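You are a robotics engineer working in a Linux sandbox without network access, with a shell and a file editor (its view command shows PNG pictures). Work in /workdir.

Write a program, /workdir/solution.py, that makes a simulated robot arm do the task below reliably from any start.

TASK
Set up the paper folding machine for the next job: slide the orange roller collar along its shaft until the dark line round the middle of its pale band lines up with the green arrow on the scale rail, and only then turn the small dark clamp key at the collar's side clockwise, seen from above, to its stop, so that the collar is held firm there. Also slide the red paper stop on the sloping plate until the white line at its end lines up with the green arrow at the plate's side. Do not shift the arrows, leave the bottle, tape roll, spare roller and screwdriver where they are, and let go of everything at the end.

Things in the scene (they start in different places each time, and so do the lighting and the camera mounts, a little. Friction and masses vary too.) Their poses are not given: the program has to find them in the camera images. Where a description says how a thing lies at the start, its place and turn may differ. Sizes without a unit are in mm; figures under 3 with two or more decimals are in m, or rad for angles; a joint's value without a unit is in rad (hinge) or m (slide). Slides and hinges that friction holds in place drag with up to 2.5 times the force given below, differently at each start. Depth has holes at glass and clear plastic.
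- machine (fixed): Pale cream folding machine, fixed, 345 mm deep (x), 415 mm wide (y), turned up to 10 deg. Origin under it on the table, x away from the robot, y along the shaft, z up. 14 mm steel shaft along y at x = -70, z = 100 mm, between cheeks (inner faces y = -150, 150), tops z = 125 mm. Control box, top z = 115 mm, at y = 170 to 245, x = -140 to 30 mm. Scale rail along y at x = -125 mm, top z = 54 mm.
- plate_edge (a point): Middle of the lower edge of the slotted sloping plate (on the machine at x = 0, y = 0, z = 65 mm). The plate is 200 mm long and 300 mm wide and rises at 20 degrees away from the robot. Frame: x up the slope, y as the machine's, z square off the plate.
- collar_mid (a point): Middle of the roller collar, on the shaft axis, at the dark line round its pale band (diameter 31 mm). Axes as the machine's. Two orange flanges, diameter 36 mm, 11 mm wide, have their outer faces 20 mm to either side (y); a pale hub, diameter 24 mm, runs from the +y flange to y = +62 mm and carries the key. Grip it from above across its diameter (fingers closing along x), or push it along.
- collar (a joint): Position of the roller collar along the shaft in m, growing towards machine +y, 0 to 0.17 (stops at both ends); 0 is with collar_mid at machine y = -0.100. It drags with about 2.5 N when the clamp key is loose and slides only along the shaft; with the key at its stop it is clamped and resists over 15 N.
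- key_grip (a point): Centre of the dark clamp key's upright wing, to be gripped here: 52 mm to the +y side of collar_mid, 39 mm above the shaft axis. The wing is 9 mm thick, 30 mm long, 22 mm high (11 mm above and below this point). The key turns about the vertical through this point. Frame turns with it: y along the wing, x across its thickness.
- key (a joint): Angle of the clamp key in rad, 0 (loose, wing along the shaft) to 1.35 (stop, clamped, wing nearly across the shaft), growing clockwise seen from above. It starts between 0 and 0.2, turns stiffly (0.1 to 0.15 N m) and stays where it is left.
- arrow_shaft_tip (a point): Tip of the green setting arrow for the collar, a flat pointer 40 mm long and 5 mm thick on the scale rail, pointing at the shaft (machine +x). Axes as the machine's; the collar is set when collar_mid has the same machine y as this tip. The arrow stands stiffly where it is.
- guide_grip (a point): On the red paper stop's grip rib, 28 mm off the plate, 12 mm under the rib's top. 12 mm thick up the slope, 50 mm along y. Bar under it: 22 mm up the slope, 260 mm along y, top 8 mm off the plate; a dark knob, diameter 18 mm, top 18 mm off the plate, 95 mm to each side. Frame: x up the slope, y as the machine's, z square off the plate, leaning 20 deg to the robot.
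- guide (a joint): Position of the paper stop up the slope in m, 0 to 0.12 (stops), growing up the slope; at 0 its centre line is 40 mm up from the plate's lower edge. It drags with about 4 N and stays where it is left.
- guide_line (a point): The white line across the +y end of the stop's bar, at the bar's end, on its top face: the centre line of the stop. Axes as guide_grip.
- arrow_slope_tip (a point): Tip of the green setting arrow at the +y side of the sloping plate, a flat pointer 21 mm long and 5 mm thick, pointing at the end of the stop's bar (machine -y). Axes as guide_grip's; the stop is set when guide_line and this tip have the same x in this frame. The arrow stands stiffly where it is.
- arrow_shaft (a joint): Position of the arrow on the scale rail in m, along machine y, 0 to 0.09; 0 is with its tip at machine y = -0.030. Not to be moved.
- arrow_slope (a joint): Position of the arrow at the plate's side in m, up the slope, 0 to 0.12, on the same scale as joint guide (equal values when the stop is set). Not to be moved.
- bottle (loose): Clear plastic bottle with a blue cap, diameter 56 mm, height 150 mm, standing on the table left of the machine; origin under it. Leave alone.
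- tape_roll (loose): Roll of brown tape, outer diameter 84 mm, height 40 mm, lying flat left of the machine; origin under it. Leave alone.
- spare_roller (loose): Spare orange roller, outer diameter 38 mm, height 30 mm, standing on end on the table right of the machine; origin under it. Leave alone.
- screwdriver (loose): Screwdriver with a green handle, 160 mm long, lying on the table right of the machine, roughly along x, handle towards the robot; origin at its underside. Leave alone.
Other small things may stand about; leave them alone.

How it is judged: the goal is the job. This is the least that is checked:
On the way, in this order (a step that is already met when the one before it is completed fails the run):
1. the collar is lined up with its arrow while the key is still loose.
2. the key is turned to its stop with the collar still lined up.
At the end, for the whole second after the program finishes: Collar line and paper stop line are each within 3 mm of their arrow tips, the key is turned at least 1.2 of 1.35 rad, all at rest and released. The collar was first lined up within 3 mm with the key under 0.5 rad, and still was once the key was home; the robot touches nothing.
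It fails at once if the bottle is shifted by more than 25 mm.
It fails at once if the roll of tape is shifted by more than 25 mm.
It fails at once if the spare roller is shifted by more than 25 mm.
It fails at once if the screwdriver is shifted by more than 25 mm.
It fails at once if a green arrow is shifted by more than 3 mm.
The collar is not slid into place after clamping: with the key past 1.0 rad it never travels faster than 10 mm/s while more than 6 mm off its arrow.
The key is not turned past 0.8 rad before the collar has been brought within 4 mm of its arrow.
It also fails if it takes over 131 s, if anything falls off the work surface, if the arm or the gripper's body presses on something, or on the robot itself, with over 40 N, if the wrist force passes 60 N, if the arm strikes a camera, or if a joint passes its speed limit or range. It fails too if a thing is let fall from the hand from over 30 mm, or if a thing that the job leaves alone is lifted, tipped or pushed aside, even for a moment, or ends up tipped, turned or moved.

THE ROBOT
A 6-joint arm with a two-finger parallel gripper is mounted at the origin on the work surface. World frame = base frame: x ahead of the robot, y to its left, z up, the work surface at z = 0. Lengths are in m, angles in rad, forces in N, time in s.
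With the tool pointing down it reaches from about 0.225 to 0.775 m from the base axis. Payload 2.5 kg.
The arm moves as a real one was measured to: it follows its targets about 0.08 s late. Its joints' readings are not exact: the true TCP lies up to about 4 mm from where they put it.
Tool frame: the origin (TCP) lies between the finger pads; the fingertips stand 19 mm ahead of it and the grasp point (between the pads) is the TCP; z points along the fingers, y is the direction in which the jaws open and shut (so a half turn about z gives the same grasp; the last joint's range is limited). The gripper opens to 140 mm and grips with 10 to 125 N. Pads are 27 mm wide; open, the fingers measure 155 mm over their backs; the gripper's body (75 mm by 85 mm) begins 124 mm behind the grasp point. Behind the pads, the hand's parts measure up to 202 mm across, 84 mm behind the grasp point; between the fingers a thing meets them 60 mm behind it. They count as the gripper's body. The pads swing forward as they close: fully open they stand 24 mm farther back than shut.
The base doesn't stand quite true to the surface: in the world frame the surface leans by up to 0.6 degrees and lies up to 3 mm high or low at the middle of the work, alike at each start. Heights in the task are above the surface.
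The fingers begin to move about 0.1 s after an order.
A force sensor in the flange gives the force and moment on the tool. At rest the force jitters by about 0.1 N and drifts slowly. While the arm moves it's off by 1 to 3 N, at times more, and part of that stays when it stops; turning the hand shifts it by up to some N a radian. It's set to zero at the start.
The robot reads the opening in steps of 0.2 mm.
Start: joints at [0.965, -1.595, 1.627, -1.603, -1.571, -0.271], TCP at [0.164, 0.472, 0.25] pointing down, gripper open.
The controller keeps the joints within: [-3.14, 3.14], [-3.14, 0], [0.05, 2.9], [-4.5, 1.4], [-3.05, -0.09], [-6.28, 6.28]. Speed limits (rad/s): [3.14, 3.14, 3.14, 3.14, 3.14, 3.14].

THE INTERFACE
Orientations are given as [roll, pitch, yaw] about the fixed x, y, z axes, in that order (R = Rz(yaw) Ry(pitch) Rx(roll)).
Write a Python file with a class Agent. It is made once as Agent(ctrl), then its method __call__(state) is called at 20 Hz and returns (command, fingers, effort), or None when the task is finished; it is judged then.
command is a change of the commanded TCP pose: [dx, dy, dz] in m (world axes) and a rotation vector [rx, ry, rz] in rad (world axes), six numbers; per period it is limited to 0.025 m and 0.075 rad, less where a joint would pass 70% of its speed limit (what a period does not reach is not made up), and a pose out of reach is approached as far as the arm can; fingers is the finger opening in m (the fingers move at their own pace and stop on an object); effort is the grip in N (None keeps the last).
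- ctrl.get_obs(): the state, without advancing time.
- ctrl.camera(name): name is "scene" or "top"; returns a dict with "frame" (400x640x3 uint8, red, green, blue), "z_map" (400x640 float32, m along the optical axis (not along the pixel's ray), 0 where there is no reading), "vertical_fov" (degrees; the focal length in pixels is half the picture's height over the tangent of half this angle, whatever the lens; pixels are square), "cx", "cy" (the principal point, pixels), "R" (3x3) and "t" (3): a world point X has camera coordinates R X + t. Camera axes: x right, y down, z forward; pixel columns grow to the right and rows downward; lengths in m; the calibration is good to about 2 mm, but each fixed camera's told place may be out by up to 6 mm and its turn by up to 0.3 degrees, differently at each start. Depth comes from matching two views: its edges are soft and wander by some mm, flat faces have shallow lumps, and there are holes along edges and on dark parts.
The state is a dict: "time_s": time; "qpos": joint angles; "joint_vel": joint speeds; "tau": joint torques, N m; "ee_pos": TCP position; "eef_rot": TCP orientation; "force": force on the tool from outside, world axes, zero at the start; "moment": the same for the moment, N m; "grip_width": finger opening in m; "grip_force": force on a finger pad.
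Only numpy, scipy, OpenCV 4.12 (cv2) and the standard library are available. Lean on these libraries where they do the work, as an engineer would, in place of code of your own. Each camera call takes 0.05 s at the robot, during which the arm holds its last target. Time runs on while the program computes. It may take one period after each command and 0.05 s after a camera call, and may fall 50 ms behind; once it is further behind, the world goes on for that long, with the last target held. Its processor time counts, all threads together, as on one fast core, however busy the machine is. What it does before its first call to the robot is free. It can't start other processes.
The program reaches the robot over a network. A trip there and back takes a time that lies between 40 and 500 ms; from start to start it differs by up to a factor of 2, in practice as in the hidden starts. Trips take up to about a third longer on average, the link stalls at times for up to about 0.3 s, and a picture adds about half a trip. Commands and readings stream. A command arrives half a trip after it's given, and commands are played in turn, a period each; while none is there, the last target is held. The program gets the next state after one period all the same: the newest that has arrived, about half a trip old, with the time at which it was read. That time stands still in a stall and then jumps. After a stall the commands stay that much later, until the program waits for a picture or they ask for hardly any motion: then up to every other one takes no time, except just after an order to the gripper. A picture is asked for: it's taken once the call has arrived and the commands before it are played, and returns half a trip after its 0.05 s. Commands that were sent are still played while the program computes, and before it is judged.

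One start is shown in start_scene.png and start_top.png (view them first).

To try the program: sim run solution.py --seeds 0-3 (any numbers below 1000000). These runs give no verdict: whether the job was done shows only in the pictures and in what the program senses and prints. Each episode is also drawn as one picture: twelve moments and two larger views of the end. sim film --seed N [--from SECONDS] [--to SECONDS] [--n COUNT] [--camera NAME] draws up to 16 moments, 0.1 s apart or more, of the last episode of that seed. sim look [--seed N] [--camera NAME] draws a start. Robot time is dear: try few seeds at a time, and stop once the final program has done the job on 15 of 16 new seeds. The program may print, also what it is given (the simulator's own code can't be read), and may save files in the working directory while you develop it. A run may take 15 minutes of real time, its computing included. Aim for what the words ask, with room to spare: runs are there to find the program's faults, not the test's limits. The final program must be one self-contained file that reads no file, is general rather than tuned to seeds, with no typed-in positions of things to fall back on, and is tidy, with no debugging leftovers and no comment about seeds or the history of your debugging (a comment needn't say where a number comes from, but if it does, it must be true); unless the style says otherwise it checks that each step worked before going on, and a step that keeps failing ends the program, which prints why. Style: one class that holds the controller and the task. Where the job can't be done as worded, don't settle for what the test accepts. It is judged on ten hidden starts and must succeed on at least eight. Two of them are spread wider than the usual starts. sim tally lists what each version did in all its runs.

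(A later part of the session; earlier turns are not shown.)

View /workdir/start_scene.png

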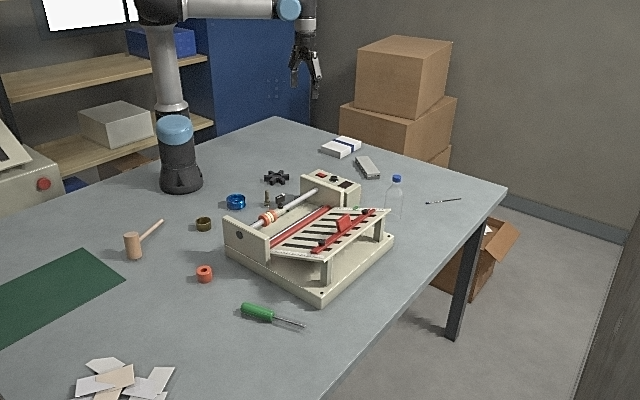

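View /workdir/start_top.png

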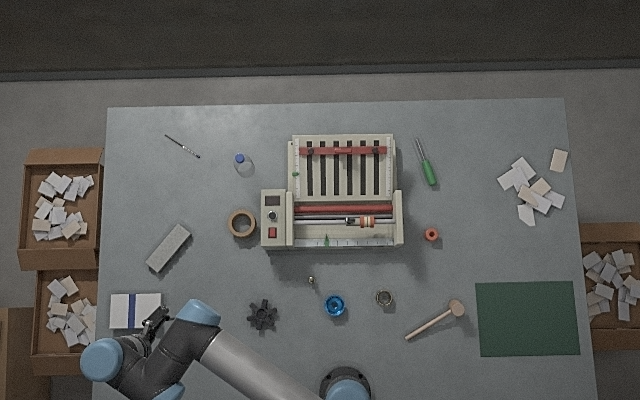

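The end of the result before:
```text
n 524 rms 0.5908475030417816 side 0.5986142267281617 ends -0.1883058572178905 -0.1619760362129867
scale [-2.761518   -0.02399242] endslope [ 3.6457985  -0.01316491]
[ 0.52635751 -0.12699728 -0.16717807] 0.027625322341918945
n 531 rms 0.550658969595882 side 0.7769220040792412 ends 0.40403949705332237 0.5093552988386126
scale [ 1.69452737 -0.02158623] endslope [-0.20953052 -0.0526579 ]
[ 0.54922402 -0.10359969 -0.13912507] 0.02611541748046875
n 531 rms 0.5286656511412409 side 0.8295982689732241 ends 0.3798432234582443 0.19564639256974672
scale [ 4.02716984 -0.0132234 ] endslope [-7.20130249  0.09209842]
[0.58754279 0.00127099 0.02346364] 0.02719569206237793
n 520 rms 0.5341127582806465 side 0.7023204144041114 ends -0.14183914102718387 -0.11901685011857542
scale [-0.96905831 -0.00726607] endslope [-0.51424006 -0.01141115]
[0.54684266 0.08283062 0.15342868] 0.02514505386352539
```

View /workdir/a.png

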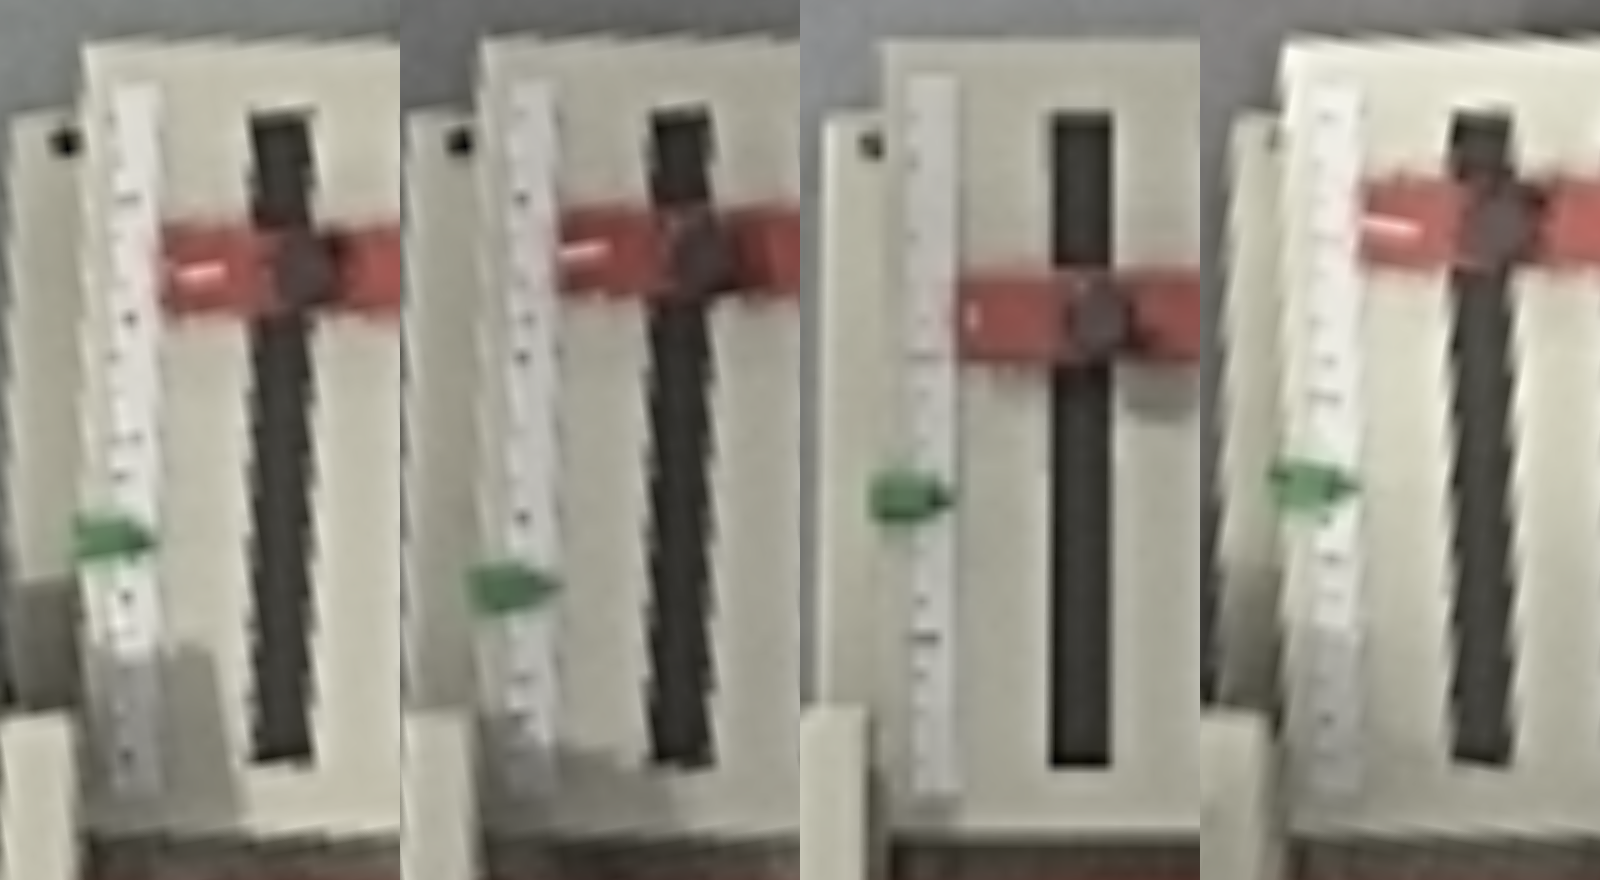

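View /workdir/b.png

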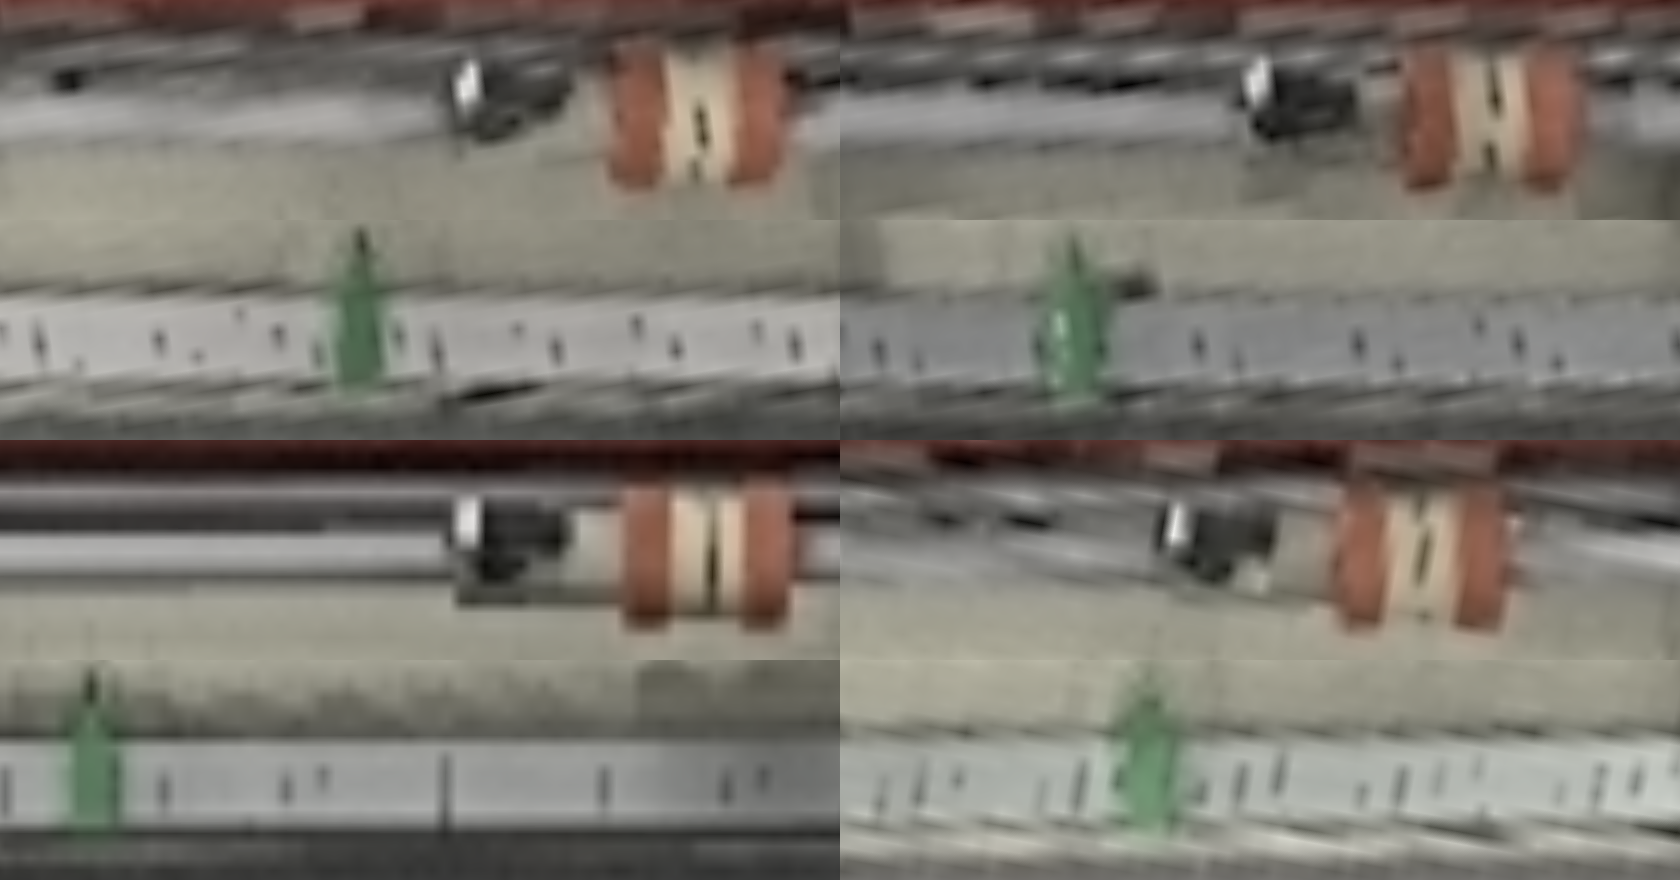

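```bash
cd /workdir; cat > solution.py <<'E'
"""Set up the paper folding machine: collar, clamp key and paper stop."""
import cv2
import numpy as np
from scipy.optimize import least_squares
from scipy.spatial.transform import Rotation

PERIOD = 0.05
X, Y, Z = np.eye(3)

# Machine geometry, in the machine's frame (m, rad).
SLOPE = np.radians(20)
PLATE_AXES = Rotation.from_rotvec(-SLOPE * Y)
PLATE_EDGE = np.array([0.0, 0.0, 0.065])
SLOT_YS = np.linspace(-0.1, 0.1, 6)
SLOT_MID, SLOT_HALF_LENGTH, SLOT_HALF_WIDTH = 0.100, 0.082, 0.0075
SHAFT = np.array([-0.070, 0.0, 0.100])


class StepFailed(Exception):
    """A step could not be done; the message says why."""


class Agent:
    def __init__(self, ctrl):
        self.ctrl = ctrl
        self.state = ctrl.get_obs()
        self.pos = np.array(self.state["ee_pos"])
        self.rot = Rotation.from_euler("xyz", self.state["eef_rot"])
        self.opening = self.state["grip_width"]
        self.effort = 10.0
        self.script = self.job()

    def __call__(self, state):
        self.state = state
        command = next(self.script, None)
        return None if command is None else (command, self.opening, self.effort)

    # ------------------------------------------------------------ vision
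    def photograph(self, count):
        shots = [self.ctrl.camera("top") for _ in range(count)]
        self.cam = shots[0]
        self.focal = self.cam["frame"].shape[0] / 2 / np.tan(np.radians(self.cam["vertical_fov"]) / 2)
        self.image = np.mean([s["frame"] for s in shots], axis=0).astype(np.float32)

    def colours(self, points):
        cam = self.cam
        p = (points @ self.axes.as_matrix().T + self.origin) @ cam["R"].T + cam["t"]
        uv = (p[..., :2] / p[..., 2:] * self.focal + [cam["cx"], cam["cy"]]).astype(np.float32)
        return cv2.remap(self.image, uv[..., 0], uv[..., 1], cv2.INTER_LINEAR)

    @staticmethod
    def on_plate(s, y, h):
        return np.stack(np.broadcast_arrays(s, y, h), -1) @ PLATE_AXES.as_matrix().T + PLATE_EDGE

    def place_machine(self, x, y, yaw):
        lean = Rotation.from_rotvec([self.table[1], -self.table[0], 0])
        self.axes = lean * Rotation.from_rotvec(yaw * Z)
        self.origin = np.array([x, y, self.table @ [x, y, 1]])

    def find_machine(self):
        cam = self.cam
        v, u = np.nonzero(cam["z_map"])
        rays = np.c_[(u - cam["cx"]) / self.focal, (v - cam["cy"]) / self.focal, np.ones(len(u))]
        cloud = (rays * cam["z_map"][v, u, None] - cam["t"]) @ cam["R"]
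        cell, corner, shape = 0.005, np.array([0.1, -0.65]), (190, 260)
        ij = np.floor((cloud[:, :2] - corner) / cell).astype(int)
        inside = np.all((ij >= 0) & (ij < shape), axis=1)
        cloud, ij = cloud[inside], ij[inside]
        xy1 = np.c_[cloud[:, :2], np.ones(len(cloud))]
        self.table = np.zeros(3)
        for band in (0.03, 0.018, 0.015):
            flat = abs(cloud[:, 2] - xy1 @ self.table) < band
            self.table = np.linalg.lstsq(xy1[flat], cloud[flat, 2], rcond=None)[0]
        heights = np.zeros(shape, np.float32)
        np.maximum.at(heights, tuple(ij.T), np.clip(cloud[:, 2] - xy1 @ self.table, 0, 0.14))
        half = np.array([50, 60])
        gx, gy = np.mgrid[-half[0]:half[0] + 1, -half[1]:half[1] + 1] * cell
        matches = []
        for yaw in np.radians(np.arange(-26, 27, 2)):
            x, y = gx * np.cos(yaw) + gy * np.sin(yaw), gy * np.cos(yaw) - gx * np.sin(yaw)
            front = (x > -0.14) & (x < 0.03)
            model = np.select(
                [front & (y > 0.17) & (y < 0.245), front & (abs(abs(y) - 0.16) < 0.01),
                 (x > 0) & (x < 0.188) & (abs(y) < 0.15), (x > -0.145) & (x < 0.2) & (abs(y) < 0.17)],
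                [0.115, 0.125, PLATE_EDGE[2] + x * np.tan(SLOPE), 0.045])
            scores = cv2.matchTemplate(heights, model.astype(np.float32), cv2.TM_CCOEFF_NORMED)
            _, score, _, (j, i) = cv2.minMaxLoc(scores)
            matches.append((score, *(corner + (half + [i, j] + 0.5) * cell), yaw))
        score, *pose = max(matches)
        if score < 0.6:
            raise StepFailed("the machine is not in the depth picture")
        self.fit_slots(np.array(pose))

    def fit_slots(self, pose):
        edges = []
        for y in SLOT_YS:
            for side in (-1, 1):
                edges += [(SLOT_MID + s, y + side * SLOT_HALF_WIDTH, 0, side) for s in np.linspace(-0.075, 0.075, 51)]
                edges += [(SLOT_MID + side * SLOT_HALF_LENGTH, y + d, side, 0) for d in (-0.003, 0, 0.003)]
        points, normals = np.hsplit(np.array(edges), 2)
        for reach in (0.010, 0.006, 0.005, 0.005):
            self.place_machine(*pose)
            t = np.linspace(-reach, reach, 31)
            rgb = self.colours(self.on_plate(*(points.T[..., None] + normals.T[..., None] * t), 0))
            grey = rgb.mean(axis=2)
            good = (np.ptp(grey, axis=1) > 25) & ((rgb[..., 0] - rgb[..., 1]).max(axis=1) < 18)
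            if good.sum() < 200:
                raise StepFailed("the plate's slots are not in the picture")
            rise = np.clip(np.diff(grey[good]), 0, None) ** 2 + 1e-6
            offsets = rise @ (t[1:] + t[:-1]) / 2 / rise.sum(axis=1)
            (s, y), (ns, ny) = points[good].T, normals[good].T
            x = s * np.cos(SLOPE)
            ns = ns / np.cos(SLOPE)
            jacobian = np.c_[ns, ny, ny * x - ns * y]
            dx, dy, dyaw = least_squares(lambda q: jacobian @ q - offsets, np.zeros(3), lambda q: jacobian,
                                         loss="soft_l1", f_scale=0.001, gtol=1e-14).x
            pose = pose + [*self.axes.apply([dx, dy, 0])[:2], dyaw]
        self.place_machine(*pose)

    @staticmethod
    def centre_of(profile, positions, width, name):
        """Middle of the strongest bump of about the given width in a colour profile."""
        step = positions[1] - positions[0]
        profile = profile - np.median(profile)
        size = round(width / step)
        smooth = np.convolve(profile, np.ones(size) / size, "same")
        if smooth.max() < 6:
            raise StepFailed(f"cannot see the {name}")
        centre = positions[smooth.argmax()]
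        for _ in range(4):
            window = np.clip((width / 2 + 0.006 - abs(positions - centre)) / 0.002, 0, 1)
            weight = window * np.clip(profile - 0.15 * smooth.max(), 0, None)
            centre = weight @ positions / weight.sum()
        return centre

    def measure(self):
        """Collar and its arrow along the shaft; stop and its arrow up the slope."""
        def redness(points):
            rgb = self.colours(points)
            return (rgb[..., 0] - rgb[..., 1]).mean(axis=0)
        def level(xs, ys, z):
            return np.stack(np.broadcast_arrays(xs[:, None], ys, z), -1)
        ys = np.arange(-0.14, 0.12, 0.00025)
        ss = np.arange(0.015, 0.19, 0.00025)
        collar = redness(level(SHAFT[0] + np.linspace(-0.012, 0.008, 21), ys, SHAFT[2] + 0.010))
        arrow = -redness(level(np.linspace(-0.133, -0.107, 27), ys, 0.0575))
        bar_ys = np.r_[np.arange(0.034, 0.047, 0.001), np.arange(0.072, 0.082, 0.001), np.arange(0.112, 0.127, 0.001)]
        bar_ys = np.r_[bar_ys, -bar_ys]
        stop = redness(self.on_plate(ss, bar_ys[:, None], 0.005))
        pointer = -redness(self.on_plate(ss, np.linspace(0.134, 0.151, 18)[:, None], 0.004))
        return (self.centre_of(collar, ys, 0.040, "collar"), self.centre_of(arrow, ys, 0.012, "collar's arrow"),
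                self.centre_of(stop, ss, 0.022, "paper stop"), self.centre_of(pointer, ss, 0.012, "stop's arrow"))

    # ------------------------------------------------------------ motion
    def wait(self, seconds):
        for _ in range(round(seconds / PERIOD)):
            yield np.zeros(6)

    def move(self, pos, rot=None, speed=0.3, turn_speed=1.0):
        start, shift = self.pos, pos - self.pos
        turn = np.zeros(3) if rot is None else (rot * self.rot.inv()).as_rotvec()
        distance = np.linalg.norm(shift)
        seconds = max(np.pi / 2 * max(distance / speed, np.linalg.norm(turn) / turn_speed), np.sqrt(4 * distance), 0.1)
        shares = (1 - np.cos(np.linspace(0, np.pi, int(np.ceil(seconds / PERIOD)) + 1))) / 2
        for share in np.diff(shares):
            self.pos = self.pos + share * shift
            self.rot = Rotation.from_rotvec(share * turn) * self.rot
            yield np.r_[share * shift, share * turn]

    def job(self):
        yield
E
cat > t1.py <<'E'
import sys;sys.path.insert(0,'/workdir')
import solution as S, pickle,glob,numpy as np,time
class C:
    def __init__(s,d): s.d=d;s.i=0
    def get_obs(s): return s.d['st']
    def camera(s,n): s.i+=1; return s.d[n][s.i%4]
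np.set_printoptions(precision=2,suppress=True)
for f in sorted(glob.glob('data/g*')):
    d=pickle.load(open(f,'rb'));c=C(d)
    for k in range(3):
        a=S.Agent(c);t=time.time();a.photograph(1 if k<2 else 4);a.find_machine()
        print(a.origin*1000,np.degrees(a.axes.as_rotvec()),np.array(a.measure())*1000,round(time.time()-t,2))
E
python3 t1.py
cat > e1.py <<'E'
import sys;sys.path.insert(0,'/workdir')
from solution import *
import solution, pickle
np.set_printoptions(precision=2,suppress=True,linewidth=200)
class Agent(solution.Agent):
    log=[];tag=''
    def __call__(s,st):
        s.log.append((s.tag,dict(st),s.pos.copy(),s.opening))
        r=super().__call__(st)
        if r is None: pickle.dump((s.log,s.axes),open('/workdir/data/e1.pkl','wb'))
        return r
    def job(s):
        s.photograph(2);s.find_machine();m=s.measure();print(np.array(m)*1000)
        o=s.origin*[1,1,0]
        W=lambda p:o+s.axes.apply(p)
        Rx=s.axes*Rotation.from_euler('xyz',[np.pi,0,np.pi/2]);Ry=s.axes*Rotation.from_euler('xyz',[np.pi,0,0])
        key=SHAFT+[0,m[0]+.052,.052]
        s.opening=.06
        s.tag='go';yield from s.move(W(key+.08*Z),Rx,.4)
        yield from s.move(W(key),speed=.15);yield from s.wait(.8)
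        s.tag='close';s.opening=0.;yield from s.wait(2.5)
        f=s.axes.inv().apply(s.state['force']);w=s.state['grip_width']
        key=key+X*np.sign(f[0])*(w-.009)/2
        s.tag='centre';yield from s.move(W(key),speed=.02);yield from s.wait(1.5)
        for d in (.001,0,-.001,0):
            s.tag='d%g'%d;yield from s.move(W(key+X*d),speed=.02);yield from s.wait(.8)
        s.tag='open';s.opening=.03;yield from s.wait(.8)
        s.tag='off';yield from s.move(W(key+X*.004));yield from s.wait(.5)
        s.tag='close2';s.opening=0.;yield from s.wait(1.5)
        s.tag='open';s.opening=.03;yield from s.wait(.6)
        s.tag='off';yield from s.move(W(key-X*.004));yield from s.wait(.5)
        s.tag='close3';s.opening=0.;yield from s.wait(1.5)
        s.tag='open';s.opening=.07;yield from s.wait(.6)
        s.tag='turn';yield from s.move(W(key),Ry);yield from s.wait(.8)
        s.tag='closey';s.opening=0.;yield from s.wait(2.5)
        s.tag='open';s.opening=.07;yield from s.wait(1)
        yield from s.move(W(key+.1*Z))
E
sim run e1.py --seeds 1
cat > pl.py <<'E'
import pickle,numpy as np,sys
np.set_printoptions(precision=1,suppress=True,linewidth=200)
log,ax=pickle.load(open(sys.argv[1],'rb'))
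for i,(tag,st,pos,op) in enumerate(log):
    if tag in('go','turn') and i%6: continue
    if i%2 and not tag.startswith('close'): continue
    print(i,tag,'%.2f'%st['time_s'],'err',ax.inv().apply(st['ee_pos']-pos)*1000,'F',ax.inv().apply(st['force']),'w %.1f gf %.1f'%(st['grip_width']*1000,st['grip_force']))
E
python3 pl.py data/e1.pkl
```

```text
[ 526.2  -126.99    4.66] [ 0.27  0.08 -9.58] [-93.79  -9.45 141.9   74.43] 0.12
[ 526.26 -127.      4.59] [ 0.27  0.08 -9.59] [-93.66  -9.55 141.84  74.39] 0.1
[ 526.27 -126.98    4.53] [ 0.29  0.08 -9.58] [-93.7   -9.5  141.87  74.36] 0.1
[ 549.2  -103.6    -0.03] [ 0.23 -0.11 -7.95] [-82.62  21.28 146.99  62.66] 0.12
[ 549.15 -103.6     0.15] [ 0.19 -0.11 -7.98] [-82.52  21.22 146.97  62.54] 0.1
[ 549.11 -103.56    0.23] [ 0.23 -0.08 -7.96] [-82.53  21.23 146.97  62.58] 0.1
[587.49   1.25  -2.51] [0.04 0.09 1.3 ] [-97.    56.89 131.52  85.28] 0.12
[587.5    1.26  -2.42] [0.06 0.08 1.32] [-96.99  57.02 131.48  85.33] 0.1
[587.5    1.26  -2.56] [0.06 0.1  1.32] [-97.    56.99 131.5   85.3 ] 0.1
[546.8   82.78  -0.97] [0.53 0.09 8.78] [-64.45   2.9  153.52  87.98] 0.14
[546.76  82.75  -1.  ] [0.52 0.14 8.78] [-64.41   2.87 153.51  87.9 ] 0.1
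[546.87  82.73  -1.06] [0.48 0.07 8.77] [-64.49   2.85 153.53  87.91] 0.11
seed 1: ran (28.55 s)
  peaks (forces smoothed over 0.04 s; joint_speed as a share of its limit): {'wrist_N': 23.8, 'joint_speed': 0.43}
  printed:
    [-64.42   2.86 153.5   87.87]
seed 1 drawn, picture: /workdir/pics/film_5_1.png
1 run
0  0.00 err [0. 0. 0.] F [0. 0. 0.] w 140.1 gf 0.0
6 go 1.75 err [-12.9  23.8   0.7] F [-0.  -0.   0.2] w 140.1 gf 0.0
12 go 2.04 err [-49.   90.1   2.5] F [-0.2  0.5  0.1] w 140.1 gf 0.0
18 go 2.33 err [-90.  165.4   4.6] F [-0.1  1.2  0. ] w 82.3 gf 0.0
24 go 2.62 err [-113.7  209.2    6. ] F [0.4 2.1 1.2] w 60.0 gf 0.0
30 go 2.95 err [-108.5  200.     5.7] F [-0.9  0.8  0.5] w 60.0 gf 0.0
36 go 3.20 err [-96.8 178.6   5.1] F [ 2.9  1.4 -1.3] w 60.0 gf 0.0
42 go 3.55 err [-45.8  84.6   3.1] F [ 2.   2.  -0.9] w 60.0 gf 0.0
48 go 3.85 err [-11.3  20.9  29.6] F [ 3.   1.7 -0.7] w 60.0 gf 0.0
54 go 4.14 err [-0.1  0.1 69.2] F [2.5 2.5 0.2] w 60.0 gf 0.0
60 go 4.44 err [ 0.1 -0.  55.9] F [2.1 1.5 0.9] w 60.0 gf 0.0
66 go 4.75 err [-0.   0.  15.5] F [2.8 2.3 0.5] w 60.0 gf 0.0
72 go 5.03 err [-0.1  0.   0. ] F [2.1 1.7 0. ] w 60.0 gf 0.0
75 close 5.18 err [-0. -0. -0.] F [2.2 2.  0.5] w 60.0 gf 0.0
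76 close 5.23 err [ 0.  0. -0.] F [2.2 2.  0.5] w 60.0 gf 0.0
77 close 5.29 err [ 0. -0. -0.] F [2.  1.9 0.4] w 60.0 gf 0.0
78 close 5.34 err [ 0. -0. -0.] F [2.3 1.9 0.3] w 60.0 gf 0.0
79 close 5.40 err [ 0. -0. -0.] F [2.2 1.7 0.4] w 60.0 gf 0.0
80 close 5.45 err [ 0. -0. -0.] F [2.1 1.8 0.3] w 60.0 gf 0.0
81 close 5.48 err [ 0. -0. -0.] F [2.2 2.2 0.2] w 60.0 gf 0.0
82 close 5.53 err [ 0. -0.  0.] F [2.4 1.8 0.7] w 60.0 gf 0.0
83 close 5.59 err [ 0. -0.  0.] F [2.3 1.9 0.3] w 60.0 gf 0.0
84 close 5.64 err [0. 0. 0.] F [2.3 1.9 0.2] w 60.0 gf 0.0
85 close 5.69 err [ 0. -0.  0.] F [2.2 1.7 0.5] w 60.0 gf 0.0
86 close 5.74 err [0. 0. 0.] F [2.1 2.  0.4] w 60.0 gf 0.0
87 close 5.78 err [ 0. -0.  0.] F [2.  2.1 0.5] w 60.0 gf 0.0
88 close 5.83 err [0. 0. 0.] F [2.3 1.5 0.5] w 52.2 gf 0.0
89 close 5.88 err [ 0. -0.  0.] F [2.2 2.  0.3] w 37.7 gf 0.0
90 close 5.93 err [ 0.  0. -0.] F [2.3 1.7 0.3] w 25.1 gf 0.0
91 close 5.98 err [ 0. -0. -0.] F [ 1.7  1.6 -0. ] w 12.7 gf 1.0
92 close 6.03 err [0.6 0.1 0.2] F [ 7.4  2.4 -2.1] w 8.5 gf 11.9
93 close 6.08 err [0.5 0.1 0.2] F [ 7.8  2.7 -1.3] w 8.5 gf 12.0
94 close 6.12 err [0.6 0.1 0.2] F [ 8.   2.7 -1.5] w 8.5 gf 12.0
95 close 6.20 err [0.6 0.1 0.2] F [ 7.9  2.9 -1.3] w 8.5 gf 12.0
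96 close 6.23 err [0.6 0.1 0.2] F [ 8.   2.7 -1.7] w 8.5 gf 12.0
97 close 6.28 err [0.5 0.1 0.2] F [ 7.8  2.8 -1.7] w 8.5 gf 12.0
98 close 6.35 err [0.5 0.1 0.2] F [ 7.8  2.5 -1.7] w 8.5 gf 12.0
99 close 6.40 err [0.5 0.1 0.2] F [ 7.8  2.5 -1.3] w 8.5 gf 12.0
100 close 6.44 err [0.5 0.1 0.2] F [ 7.9  2.7 -1.5] w 8.5 gf 12.0
101 close 6.49 err [0.5 0.1 0.2] F [ 7.6  2.7 -1.6] w 8.5 gf 12.0
102 close 6.53 err [0.5 0.1 0.2] F [ 7.9  2.4 -1.5] w 8.5 gf 12.0
103 close 6.58 err [0.6 0.1 0.2] F [ 7.5  2.9 -1.2] w 8.5 gf 12.0
104 close 6.64 err [0.6 0.1 0.2] F [ 7.7  2.7 -1.4] w 8.5 gf 12.0
105 close 6.69 err [0.5 0.1 0.2] F [ 7.9  2.8 -1.2] w 8.5 gf 12.0
106 close 6.72 err [0.6 0.1 0.2] F [ 7.9  2.5 -1.1] w 8.5 gf 12.0
107 close 6.76 err [0.5 0.1 0.2] F [ 7.8  2.9 -1.3] w 8.5 gf 12.0
108 close 6.81 err [0.5 0.1 0.2] F [ 8.   2.9 -1.5] w 8.5 gf 12.0
109 close 6.88 err [0.5 0.1 0.2] F [ 7.8  3.  -1.4] w 8.5 gf 12.0
110 close 6.93 err [0.5 0.1 0.2] F [ 7.7  2.9 -1.6] w 8.5 gf 12.0
111 close 6.98 err [0.5 0.1 0.2] F [ 7.7  2.7 -1.6] w 8.5 gf 12.0
112 close 7.03 err [0.5 0.1 0.2] F [ 8.   2.7 -1.5] w 8.5 gf 12.0
113 close 7.08 err [0.6 0.1 0.2] F [ 7.8  2.7 -1. ] w 8.5 gf 12.0
114 close 7.12 err [0.5 0.1 0.2] F [ 7.9  2.7 -1.2] w 8.5 gf 12.0
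115 close 7.17 err [0.5 0.1 0.2] F [ 8.   2.8 -1.4] w 8.5 gf 12.0
116 close 7.24 err [0.5 0.1 0.2] F [ 7.9  2.7 -1.6] w 8.5 gf 12.0
117 close 7.29 err [0.6 0.1 0.2] F [ 7.9  2.6 -1.3] w 8.5 gf 12.0
118 close 7.33 err [0.5 0.1 0.2] F [ 8.   2.6 -1.4] w 8.5 gf 12.0
119 close 7.38 err [0.5 0.1 0.2] F [ 7.8  2.9 -1.5] w 8.5 gf 12.0
120 close 7.45 err [0.5 0.1 0.2] F [ 8.   2.6 -1.5] w 8.5 gf 12.0
121 close 7.50 err [0.5 0.1 0.2] F [ 7.8  2.9 -1.2] w 8.5 gf 12.0
122 close 7.54 err [0.5 0.1 0.2] F [ 7.8  2.6 -1.5] w 8.5 gf 12.0
123 close 7.59 err [0.5 0.1 0.2] F [ 7.7  2.6 -1.4] w 8.5 gf 12.0
124 close 7.64 err [0.5 0.1 0.2] F [ 7.7  2.6 -1.4] w 8.5 gf 12.0
126 centre 7.74 err [0.8 0.1 0.2] F [ 7.9  2.7 -1.3] w 8.5 gf 12.0
128 centre 7.83 err [0.8 0.1 0.2] F [ 8.   2.9 -1.3] w 8.5 gf 12.0
130 centre 7.92 err [0.8 0.1 0.2] F [ 7.7  2.7 -1.4] w 8.5 gf 12.0
132 centre 8.01 err [0.8 0.1 0.2] F [ 7.8  2.7 -1.4] w 8.5 gf 12.0
134 centre 8.15 err [0.8 0.1 0.2] F [ 7.8  2.8 -1.2] w 8.5 gf 12.0
136 centre 8.25 err [0.8 0.1 0.2] F [ 8.   2.5 -1.6] w 8.5 gf 12.0
138 centre 8.35 err [0.7 0.  0.2] F [ 9.2  2.2 -2.4] w 8.5 gf 11.7
140 centre 8.38 err [0.7 0.  0.2] F [ 9.3  2.2 -2.4] w 8.5 gf 11.7
142 centre 8.47 err [0.7 0.  0.2] F [ 9.4  2.  -2.5] w 8.5 gf 11.7
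144 centre 8.62 err [0.7 0.  0.2] F [ 9.5  1.7 -2.4] w 8.5 gf 11.7
146 centre 8.75 err [0.7 0.  0.2] F [ 9.4  2.1 -2.3] w 8.5 gf 11.7
148 centre 8.82 err [0.7 0.  0.2] F [ 9.2  2.1 -2.3] w 8.5 gf 11.7
150 centre 8.93 err [0.7 0.  0.2] F [ 9.2  2.1 -2.4] w 8.5 gf 11.7
152 centre 9.05 err [0.7 0.  0.2] F [ 9.2  2.1 -2.4] w 8.5 gf 11.7
154 centre 9.11 err [0.7 0.  0.2] F [ 9.4  1.9 -2.4] w 8.5 gf 11.7
156 centre 9.24 err [0.7 0.  0.2] F [ 9.1  2.3 -2.5] w 8.5 gf 11.7
158 d0.001 9.32 err [-0.3  0.   0.2] F [ 9.1  2.2 -2.3] w 8.5 gf 11.7
160 d0.001 9.43 err [-0.3  0.   0.2] F [ 9.1  2.3 -2.5] w 8.5 gf 11.7
162 d0.001 9.53 err [-0.3  0.   0.2] F [ 9.1  2.  -2.5] w 8.5 gf 11.7
164 d0.001 9.64 err [-0.3  0.   0.2] F [ 9.4  2.  -2.4] w 8.5 gf 11.7
166 d0.001 9.75 err [-0.3  0.   0.2] F [ 9.3  2.1 -2.2] w 8.5 gf 11.7
168 d0.001 9.84 err [-0.3  0.1  0.2] F [ 8.3  2.2 -1.8] w 8.5 gf 11.7
170 d0.001 9.93 err [0.1 0.1 0.1] F [3.7 3.2 1.5] w 8.5 gf 12.1
172 d0.001 10.05 err [0.1 0.1 0.1] F [2.4 3.1 2. ] w 8.5 gf 12.1
174 d0.001 10.13 err [0.1 0.1 0.1] F [2.2 2.9 1.7] w 8.5 gf 12.1
176 d0 10.22 err [1.1 0.1 0.1] F [2.7 2.9 1.3] w 8.5 gf 12.1
178 d0 10.32 err [1.1 0.1 0.1] F [2.5 2.9 1.8] w 8.5 gf 12.1
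180 d0 10.45 err [1.1 0.1 0.1] F [2.6 3.1 1.7] w 8.5 gf 12.1
182 d0 10.55 err [1.1 0.1 0.1] F [2.8 2.9 1.7] w 8.5 gf 12.1
184 d0 10.65 err [1.1 0.1 0.1] F [2.5 2.9 1.9] w 8.5 gf 12.1
186 d0 10.75 err [1.1 0.1 0.1] F [3.3 3.  1.5] w 8.5 gf 12.1
188 d0 10.84 err [0.8 0.  0.2] F [ 8.1  2.2 -2.1] w 8.5 gf 11.7
190 d0 10.93 err [0.7 0.  0.2] F [ 9.4  2.1 -2.8] w 8.5 gf 11.7
192 d0 11.04 err [0.7 0.  0.2] F [ 9.3  2.  -2.8] w 8.5 gf 11.7
194 d-0.001 11.15 err [1.7 0.  0.2] F [ 9.4  2.3 -2.9] w 8.5 gf 11.7
196 d-0.001 11.25 err [1.7 0.  0.2] F [ 9.5  2.3 -2.6] w 8.5 gf 11.7
198 d-0.001 11.34 err [1.7 0.  0.2] F [ 9.3  2.1 -2.9] w 8.5 gf 11.7
200 d-0.001 11.40 err [1.7 0.  0.2] F [ 9.5  2.2 -2.5] w 8.5 gf 11.7
202 d-0.001 11.47 err [1.7 0.  0.2] F [ 9.3  2.1 -2.6] w 8.5 gf 11.7
204 d-0.001 11.63 err [1.7 0.  0.2] F [ 9.5  2.3 -2.5] w 8.5 gf 11.7
206 d-0.001 11.75 err [1.2 0.2 0.2] F [13.3  3.6 -5.2] w 8.5 gf 9.6
208 d-0.001 11.85 err [1.1 0.2 0.2] F [14.7  3.  -6.4] w 8.5 gf 9.6
210 d-0.001 11.94 err [1.1 0.2 0.2] F [14.6  3.1 -6.3] w 8.5 gf 9.6
212 d0 12.04 err [0.1 0.2 0.2] F [14.9  2.9 -6.2] w 8.5 gf 9.6
214 d0 12.13 err [0.1 0.2 0.2] F [14.4  3.1 -6.3] w 8.5 gf 9.6
216 d0 12.22 err [0.1 0.2 0.2] F [14.7  2.9 -6.1] w 8.5 gf 9.6
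218 d0 12.29 err [0.1 0.2 0.2] F [14.8  3.2 -6.1] w 8.5 gf 9.6
220 d0 12.41 err [0.1 0.2 0.2] F [14.5  3.1 -6.2] w 8.5 gf 9.6
222 d0 12.53 err [0.2 0.2 0.2] F [13.6  3.1 -5.7] w 8.3 gf 9.7
224 d0 12.60 err [0.5 0.3 0.2] F [ 9.3  4.1 -2.1] w 8.3 gf 10.0
226 d0 12.70 err [0.6 0.3 0.2] F [ 7.7  4.4 -1. ] w 8.3 gf 10.1
228 d0 12.84 err [0.5 0.3 0.2] F [ 7.9  4.4 -1.6] w 8.3 gf 10.1
230 open 12.95 err [0.5 0.3 0.2] F [ 7.5  4.5 -1. ] w 8.3 gf 10.1
232 open 13.04 err [0.5 0.3 0.2] F [ 7.7  4.4 -1.4] w 8.3 gf 10.1
234 open 13.14 err [0.5 0.3 0.2] F [ 7.7  4.3 -1.1] w 8.3 gf 10.1
236 open 13.22 err [0.5 0.3 0.2] F [ 7.6  4.3 -1.5] w 8.3 gf 10.1
238 open 13.32 err [0.5 0.3 0.2] F [ 7.9  4.3 -1.5] w 8.3 gf 10.1
240 open 13.44 err [0.5 0.3 0.2] F [ 7.6  4.2 -1.5] w 8.3 gf 10.1
242 open 13.53 err [0.5 0.3 0.1] F [1.1 1.6 0.1] w 10.6 gf 0.0
244 open 13.63 err [-0.  0. -0.] F [ 2.   1.7 -0.2] w 29.7 gf 0.0
246 off 13.74 err [-3.  0. -0.] F [2.4 1.8 0.1] w 29.9 gf 0.0
248 off 13.82 err [-4. -0.  0.] F [ 2.2  2.1 -0.1] w 29.9 gf 0.0
250 off 13.94 err [-4. -0. -0.] F [ 2.3  1.9 -0.2] w 29.9 gf 0.0
252 off 14.02 err [-4.  0.  0.] F [ 2.2  2.  -0.3] w 29.9 gf 0.0
254 off 14.15 err [-4. -0. -0.] F [ 2.3  2.  -0.2] w 29.9 gf 0.0
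256 off 14.23 err [-3.8  0.   0. ] F [1.8 2.  0.2] w 29.9 gf 0.0
258 close2 14.35 err [-1.1 -0.   0. ] F [2.1 1.8 0.3] w 29.9 gf 0.0
259 close2 14.40 err [-0.3 -0.   0. ] F [1.9 2.1 0. ] w 29.9 gf 0.0
260 close2 14.43 err [-0.1 -0.  -0. ] F [ 1.8  2.1 -0.5] w 29.9 gf 0.0
261 close2 14.48 err [-0. -0. -0.] F [ 1.4  2.3 -0.5] w 29.9 gf 0.0
262 close2 14.54 err [-0.  0. -0.] F [ 1.6  2.2 -0.1] w 29.9 gf 0.0
263 close2 14.59 err [ 0. -0. -0.] F [ 1.7  2.2 -0.3] w 29.9 gf 0.0
264 close2 14.65 err [ 0. -0. -0.] F [ 1.5  1.8 -0.2] w 29.9 gf 0.0
265 close2 14.70 err [ 0. -0. -0.] F [ 1.9  2.2 -0.3] w 29.9 gf 0.0
266 close2 14.74 err [-0. -0. -0.] F [ 1.4  2.  -0.1] w 29.9 gf 0.0
267 close2 14.79 err [ 0. -0.  0.] F [ 1.6  2.  -0.3] w 29.9 gf 0.0
268 close2 14.82 err [ 0. -0. -0.] F [ 1.5  1.9 -0.4] w 29.9 gf 0.0
269 close2 14.87 err [ 0. -0.  0.] F [ 1.4  2.2 -0.5] w 29.9 gf 0.0
270 close2 14.92 err [ 0. -0. -0.] F [ 1.6  2.3 -0.4] w 29.9 gf 0.0
271 close2 14.93 err [ 0.  0. -0.] F [ 1.6  1.9 -0.2] w 29.9 gf 0.0
272 close2 14.97 err [ 0. -0.  0.] F [ 1.7  2.  -0.2] w 20.0 gf 0.0
273 close2 15.06 err [-1.3  0.1 -0.2] F [-17.2   4.2  14.9] w 9.2 gf 9.7
274 close2 15.11 err [-1.5  0.1 -0.1] F [-17.7   3.4  13.5] w 8.7 gf 9.8
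275 close2 15.12 err [-1.5  0.1 -0.1] F [-17.8   3.5  13.8] w 8.7 gf 9.8
276 close2 15.18 err [-1.6  0.1 -0.1] F [-17.7   3.5  13.6] w 8.7 gf 9.8
277 close2 15.28 err [-1.6  0.1 -0.1] F [-17.9   3.7  13.3] w 8.7 gf 9.8
278 close2 15.33 err [-1.6  0.1 -0.1] F [-17.8   3.5  13.3] w 8.7 gf 9.8
279 close2 15.38 err [-1.6  0.1 -0.1] F [-17.6   3.4  13.5] w 8.7 gf 9.8
280 close2 15.43 err [-1.6  0.1 -0.1] F [-17.6   3.4  13.7] w 8.7 gf 9.8
281 close2 15.48 err [-1.6  0.1 -0.1] F [-17.7   3.4  13.3] w 8.7 gf 9.8
282 close2 15.53 err [-1.6  0.1 -0.1] F [-17.7   3.5  13.3] w 8.7 gf 9.8
283 close2 15.53 err [-1.6  0.1 -0.1] F [-17.7   3.5  13.3] w 8.7 gf 9.8
284 close2 15.65 err [-1.6  0.1 -0.1] F [-17.6   3.5  13.3] w 8.7 gf 9.8
285 close2 15.69 err [-1.6  0.1 -0.1] F [-17.4   3.4  13.3] w 8.7 gf 9.8
286 close2 15.74 err [-1.6  0.1 -0.1] F [-17.7   3.6  13.4] w 8.7 gf 9.8
287 close2 15.80 err [-1.6  0.1 -0.1] F [-17.5   3.5  13.2] w 8.7 gf 9.8
288 open 15.85 err [-1.6  0.1 -0.1] F [-17.5   3.6  13.7] w 8.7 gf 9.8
290 open 15.92 err [-1.6  0.1 -0.1] F [-17.6   3.7  13.5] w 8.7 gf 9.8
292 open 16.00 err [-1.6  0.1 -0.1] F [-17.8   3.4  13.3] w 8.7 gf 9.8
294 open 16.12 err [-1.6  0.1 -0.1] F [-17.8   3.6  13.4] w 8.7 gf 9.8
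296 open 16.23 err [-1.6  0.1 -0.1] F [-18.    3.6  13.5] w 8.7 gf 9.8
298 open 16.29 err [-1.6  0.1 -0.1] F [-17.7   3.5  13.5] w 8.7 gf 9.8
300 off 16.43 err [-0.4  0.1 -0.1] F [-13.5   3.1  10.2] w 9.7 gf 7.2
302 off 16.54 err [6.8 0.  0.1] F [ 1.6  2.2 -0.1] w 29.7 gf 0.0
304 off 16.63 err [ 8. -0.  0.] F [ 1.9  2.2 -0.4] w 29.9 gf 0.0
306 off 16.72 err [ 8. -0.  0.] F [ 1.8  2.5 -0.1] w 29.9 gf 0.0
308 off 16.85 err [ 8. -0.  0.] F [ 1.5  2.3 -0.1] w 29.9 gf 0.0
310 off 16.94 err [ 8.  0. -0.] F [1.7 2.3 0. ] w 29.9 gf 0.0
312 off 17.02 err [ 7.4 -0.1 -0. ] F [2.7 2.1 0. ] w 29.9 gf 0.0
314 close3 17.14 err [ 2.1  0.  -0.1] F [ 1.6  2.6 -0. ] w 29.9 gf 0.0
315 close3 17.16 err [ 1.5  0.  -0. ] F [1.9 2.7 0.4] w 29.9 gf 0.0
316 close3 17.21 err [0.4 0.  0.1] F [ 1.8  3.1 -0.1] w 29.9 gf 0.0
317 close3 17.28 err [ 0. -0.  0.] F [2.6 2.6 0.3] w 29.9 gf 0.0
318 close3 17.33 err [ 0. -0.  0.] F [ 2.1  2.6 -0.1] w 29.9 gf 0.0
319 close3 17.38 err [ 0. -0.  0.] F [ 2.3  2.5 -0.1] w 29.9 gf 0.0
320 close3 17.43 err [-0. -0.  0.] F [ 2.4  2.5 -0.1] w 29.9 gf 0.0
321 close3 17.50 err [-0. -0.  0.] F [ 2.5  2.6 -0.1] w 29.9 gf 0.0
322 close3 17.55 err [-0.  0. -0.] F [2.4 2.5 0.1] w 29.9 gf 0.0
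323 close3 17.58 err [ 0. -0. -0.] F [2.7 2.5 0.1] w 29.9 gf 0.0
324 close3 17.63 err [ 0.  0. -0.] F [2.5 2.6 0. ] w 29.9 gf 0.0
325 close3 17.70 err [0. 0. 0.] F [2.5 2.6 0. ] w 29.9 gf 0.0
326 close3 17.75 err [ 0.  0. -0.] F [2.7 2.2 0.3] w 27.6 gf 0.0
327 close3 17.80 err [0.1 0.  0. ] F [15.6  3.4 -0. ] w 16.1 gf 7.0
328 close3 17.84 err [ 1.5 -0.   0.5] F [ 23.2   1.5 -12.5] w 12.4 gf 9.8
329 close3 17.84 err [ 1.5 -0.   0.5] F [ 23.2   1.5 -12.5] w 12.4 gf 9.8
330 close3 17.88 err [ 1.6 -0.   0.4] F [ 22.    1.3 -10.2] w 12.2 gf 9.7
331 close3 17.93 err [ 1.7 -0.   0.4] F [21.9  1.5 -9.8] w 12.0 gf 9.7
332 close3 18.03 err [ 1.7 -0.   0.4] F [21.9  1.4 -9.6] w 12.0 gf 9.7
333 close3 18.08 err [ 1.7 -0.   0.4] F [22.   1.4 -9.7] w 12.0 gf 9.7
334 close3 18.13 err [ 1.7 -0.   0.4] F [21.8  1.7 -9.6] w 12.0 gf 9.7
335 close3 18.20 err [ 1.7 -0.   0.4] F [21.9  1.7 -9.6] w 12.0 gf 9.7
336 close3 18.23 err [ 1.7 -0.   0.4] F [21.8  1.6 -9.7] w 12.0 gf 9.7
337 close3 18.27 err [ 1.7 -0.   0.4] F [21.9  1.6 -9.8] w 12.0 gf 9.7
338 close3 18.32 err [ 1.7 -0.   0.4] F [21.7  1.6 -9.7] w 12.0 gf 9.7
339 close3 18.39 err [ 1.7 -0.   0.4] F [ 22.1   1.5 -10. ] w 12.0 gf 9.7
340 close3 18.43 err [ 1.7 -0.   0.4] F [21.7  1.5 -9.9] w 12.0 gf 9.7
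341 close3 18.48 err [ 1.7 -0.   0.4] F [21.8  1.6 -9.7] w 12.0 gf 9.7
342 close3 18.52 err [ 1.7 -0.   0.4] F [21.9  1.7 -9.5] w 12.0 gf 9.7
343 close3 18.56 err [ 1.7 -0.   0.4] F [ 21.7   1.3 -10. ] w 12.0 gf 9.7
344 open 18.61 err [ 1.7 -0.   0.4] F [21.9  1.7 -9.9] w 12.0 gf 9.7
346 open 18.75 err [ 1.7 -0.   0.4] F [21.9  1.5 -9.6] w 12.0 gf 9.7
348 open 18.82 err [ 1.7 -0.   0.4] F [21.7  1.5 -9.7] w 12.0 gf 9.7
350 open 18.90 err [ 1.7 -0.   0.4] F [22.   1.5 -9.5] w 12.0 gf 9.7
352 open 19.05 err [ 1.7 -0.   0.4] F [22.1  1.9 -9.8] w 12.0 gf 9.7
354 open 19.15 err [ 1.7 -0.   0.4] F [21.9  1.5 -9.8] w 12.0 gf 9.7
360 turn 19.40 err [-0.1  0.  -0. ] F [ 3.1  2.1 -0.3] w 50.8 gf 0.0
366 turn 19.75 err [-0.5 -0.   0. ] F [ 2.9  2.  -0.3] w 69.9 gf 0.0
372 turn 20.02 err [-1.  0.  0.] F [ 2.3  1.9 -0.4] w 69.9 gf 0.0
378 turn 20.31 err [-1.4  0.  -0. ] F [ 1.9  1.5 -0.9] w 69.9 gf 0.0
384 turn 20.63 err [-1.6 -0.  -0. ] F [ 0.4 -0.4  0.1] w 69.9 gf 0.0
390 turn 20.95 err [-1.5  0.   0. ] F [-0.8 -0.5 -0.4] w 69.9 gf 0.0
396 turn 21.18 err [-1.4 -0.   0. ] F [-1.3 -0.6 -1. ] w 69.9 gf 0.0
402 turn 21.54 err [-0.9  0.  -0. ] F [-3.5 -0.  -0.1] w 69.9 gf 0.0
408 turn 21.83 err [-0.4 -0.   0. ] F [-4.6  0.4  0.9] w 69.9 gf 0.0
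414 turn 22.14 err [-0.1  0.  -0. ] F [-5.2  0.8 -0.5] w 69.9 gf 0.0
420 turn 22.45 err [-0.  0. -0.] F [-5.5  0.4 -0. ] w 69.9 gf 0.0
422 closey 22.55 err [-0. -0. -0.] F [-5.7  0.4  0.2] w 69.9 gf 0.0
423 closey 22.60 err [-0.  0. -0.] F [-5.7  0.6  0.3] w 69.9 gf 0.0
424 closey 22.62 err [-0.  0. -0.] F [-5.5  0.6  0.3] w 69.9 gf 0.0
425 closey 22.67 err [ 0.  0. -0.] F [-5.4  0.4  0. ] w 69.9 gf 0.0
426 closey 22.73 err [-0. -0. -0.] F [-5.7  0.3  0. ] w 69.9 gf 0.0
427 closey 22.78 err [ 0.  0. -0.] F [-5.7  0.4  0.3] w 69.9 gf 0.0
428 closey 22.85 err [ 0. -0. -0.] F [-5.5  0.2  0. ] w 69.9 gf 0.0
429 closey 22.90 err [-0.  0. -0.] F [-5.5  0.5  0.3] w 69.9 gf 0.0
430 closey 22.94 err [-0.  0. -0.] F [-5.4  0.7  0. ] w 69.9 gf 0.0
431 closey 22.99 err [ 0.  0. -0.] F [-5.5  0.5  0.2] w 69.9 gf 0.0
432 closey 23.03 err [ 0.  0. -0.] F [-5.6  0.3  0. ] w 69.9 gf 0.0
433 closey 23.08 err [ 0.  0. -0.] F [-5.4  0.5  0.2] w 69.9 gf 0.0
434 closey 23.10 err [ 0. -0.  0.] F [-5.6  0.3  0.3] w 69.9 gf 0.0
435 closey 23.13 err [-0. -0. -0.] F [-5.5  0.4  0.4] w 69.9 gf 0.0
436 closey 23.18 err [0. 0. 0.] F [-5.7  0.3  0.1] w 67.6 gf 0.0
437 closey 23.30 err [ 0.2 -0.9  0.5] F [-6.7 -6.9  6.6] w 39.6 gf 2.9
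438 closey 23.35 err [ 0.3 -0.8  0.6] F [-7.8 -2.6 11.5] w 29.2 gf 13.2
439 closey 23.40 err [ 0.3 -0.7  0.6] F [-7.  -4.   7.9] w 29.2 gf 12.9
440 closey 23.43 err [ 0.3 -0.7  0.6] F [-7.2 -3.7  8.1] w 29.2 gf 12.9
441 closey 23.48 err [ 0.3 -0.7  0.7] F [-7.1 -3.9  8.2] w 29.2 gf 12.9
442 closey 23.55 err [ 0.3 -0.7  0.6] F [-6.9 -3.8  8.2] w 29.2 gf 12.9
443 closey 23.60 err [ 0.3 -0.7  0.7] F [-7.  -3.9  8. ] w 29.2 gf 12.9
444 closey 23.65 err [ 0.3 -0.7  0.6] F [-7.2 -3.9  7.9] w 29.2 gf 12.9
445 closey 23.69 err [ 0.3 -0.7  0.6] F [-6.9 -3.8  7.8] w 29.2 gf 12.9
446 closey 23.73 err [ 0.3 -0.7  0.6] F [-7.1 -3.8  7.8] w 29.2 gf 12.9
447 closey 23.77 err [ 0.3 -0.7  0.7] F [-7.  -3.7  8.1] w 29.2 gf 12.9
448 closey 23.84 err [ 0.3 -0.7  0.6] F [-7.1 -4.   7.8] w 29.2 gf 12.9
449 closey 23.90 err [ 0.3 -0.7  0.6] F [-6.9 -4.   8. ] w 29.2 gf 12.9
450 closey 23.95 err [ 0.3 -0.7  0.6] F [-6.9 -3.5  8. ] w 29.2 gf 12.9
451 closey 24.00 err [ 0.3 -0.7  0.6] F [-7.  -3.6  8.1] w 29.2 gf 12.9
452 closey 24.05 err [ 0.3 -0.7  0.6] F [-7.1 -3.9  7.9] w 29.2 gf 12.9
453 closey 24.07 err [ 0.3 -0.7  0.6] F [-7.1 -3.8  7.9] w 29.2 gf 12.9
454 closey 24.12 err [ 0.3 -0.7  0.6] F [-6.8 -4.   7.7] w 29.2 gf 12.9
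455 closey 24.17 err [ 0.3 -0.7  0.6] F [-7.  -3.6  7.7] w 29.2 gf 12.9
456 closey 24.23 err [ 0.3 -0.7  0.6] F [-7.  -3.9  7.9] w 29.2 gf 12.9
457 closey 24.27 err [ 0.3 -0.7  0.6] F [-7.  -3.9  8.1] w 29.2 gf 12.9
458 closey 24.32 err [ 0.3 -0.7  0.6] F [-7.1 -4.1  7.7] w 29.2 gf 12.9
459 closey 24.37 err [ 0.3 -0.7  0.6] F [-6.7 -3.8  8. ] w 29.2 gf 12.9
460 closey 24.43 err [ 0.3 -0.7  0.6] F [-6.8 -3.9  7.8] w 29.2 gf 12.9
461 closey 24.50 err [ 0.3 -0.7  0.6] F [-7.  -3.7  7.8] w 29.2 gf 12.9
462 closey 24.55 err [ 0.3 -0.7  0.6] F [-6.8 -3.8  7.8] w 29.2 gf 12.9
463 closey 24.59 err [ 0.3 -0.7  0.6] F [-7.  -4.   7.6] w 29.2 gf 12.9
464 closey 24.64 err [ 0.3 -0.7  0.6] F [-6.9 -3.9  7.6] w 29.2 gf 12.9
465 closey 24.69 err [ 0.3 -0.7  0.6] F [-7.  -3.9  7.8] w 29.2 gf 12.9
466 closey 24.74 err [ 0.3 -0.7  0.6] F [-6.7 -3.9  8.1] w 29.2 gf 12.9
467 closey 24.79 err [ 0.3 -0.7  0.6] F [-6.9 -3.8  8. ] w 29.2 gf 12.9
468 closey 24.84 err [ 0.3 -0.7  0.6] F [-7.1 -3.9  8.2] w 29.2 gf 12.9
469 closey 24.88 err [ 0.3 -0.7  0.6] F [-7.1 -3.8  7.8] w 29.2 gf 12.9
470 closey 24.93 err [ 0.3 -0.7  0.6] F [-7.2 -3.7  7.8] w 29.2 gf 12.9
471 closey 24.99 err [ 0.3 -0.7  0.6] F [-7.  -3.6  7.7] w 29.2 gf 12.9
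472 open 25.04 err [ 0.3 -0.7  0.6] F [-7.1 -3.8  8.2] w 29.2 gf 12.9
474 open 25.12 err [ 0.3 -0.7  0.6] F [-7.2 -3.8  7.8] w 29.2 gf 12.9
476 open 25.23 err [ 0.3 -0.7  0.6] F [-7.2 -4.   7.9] w 29.2 gf 12.9
478 open 25.34 err [ 0.3 -0.7  0.6] F [-6.9 -3.8  7.9] w 29.2 gf 12.9
480 open 25.45 err [ 0.3 -0.7  0.6] F [-6.9 -4.   8. ] w 29.2 gf 12.9
482 open 25.54 err [ 0.3 -0.7  0.6] F [-7.  -4.   7.9] w 29.2 gf 12.9
484 open 25.59 err [ 0.3 -0.7  0.6] F [-7.1 -3.7  8. ] w 29.2 gf 12.9
486 open 25.73 err [ 0.1 -0.1  0.2] F [-5.   0.6  0. ] w 43.2 gf 0.0
488 open 25.83 err [-0. -0.  0.] F [-5.1  0.4  0.5] w 68.8 gf 0.0
490 open 25.88 err [ 0. -0.  0.] F [-5.   0.9  0.3] w 69.9 gf 0.0
492 open 26.03 err [ 0.   0.  -1.4] F [-5.3  0.7  0.5] w 69.9 gf 0.0
494 open 26.14 err [  0.    0.  -12.6] F [-5.   0.5  0.1] w 69.9 gf 0.0
496 open 26.24 err [ -0.    0.  -32.3] F [-4.9  0.6  0.1] w 69.9 gf 0.0
498 open 26.34 err [  0.   0. -56.] F [-5.   0.8  0.4] w 69.9 gf 0.0
500 open 26.43 err [  0.    0.  -78.4] F [-5.2  0.6  0.3] w 69.9 gf 0.0
502 open 26.54 err [  0.    0.  -94.3] F [-5.1  0.8  0.1] w 69.9 gf 0.0
504 open 26.65 err [ -0.1   0.  -99.1] F [-5.3  0.3 -0.5] w 69.9 gf 0.0
```

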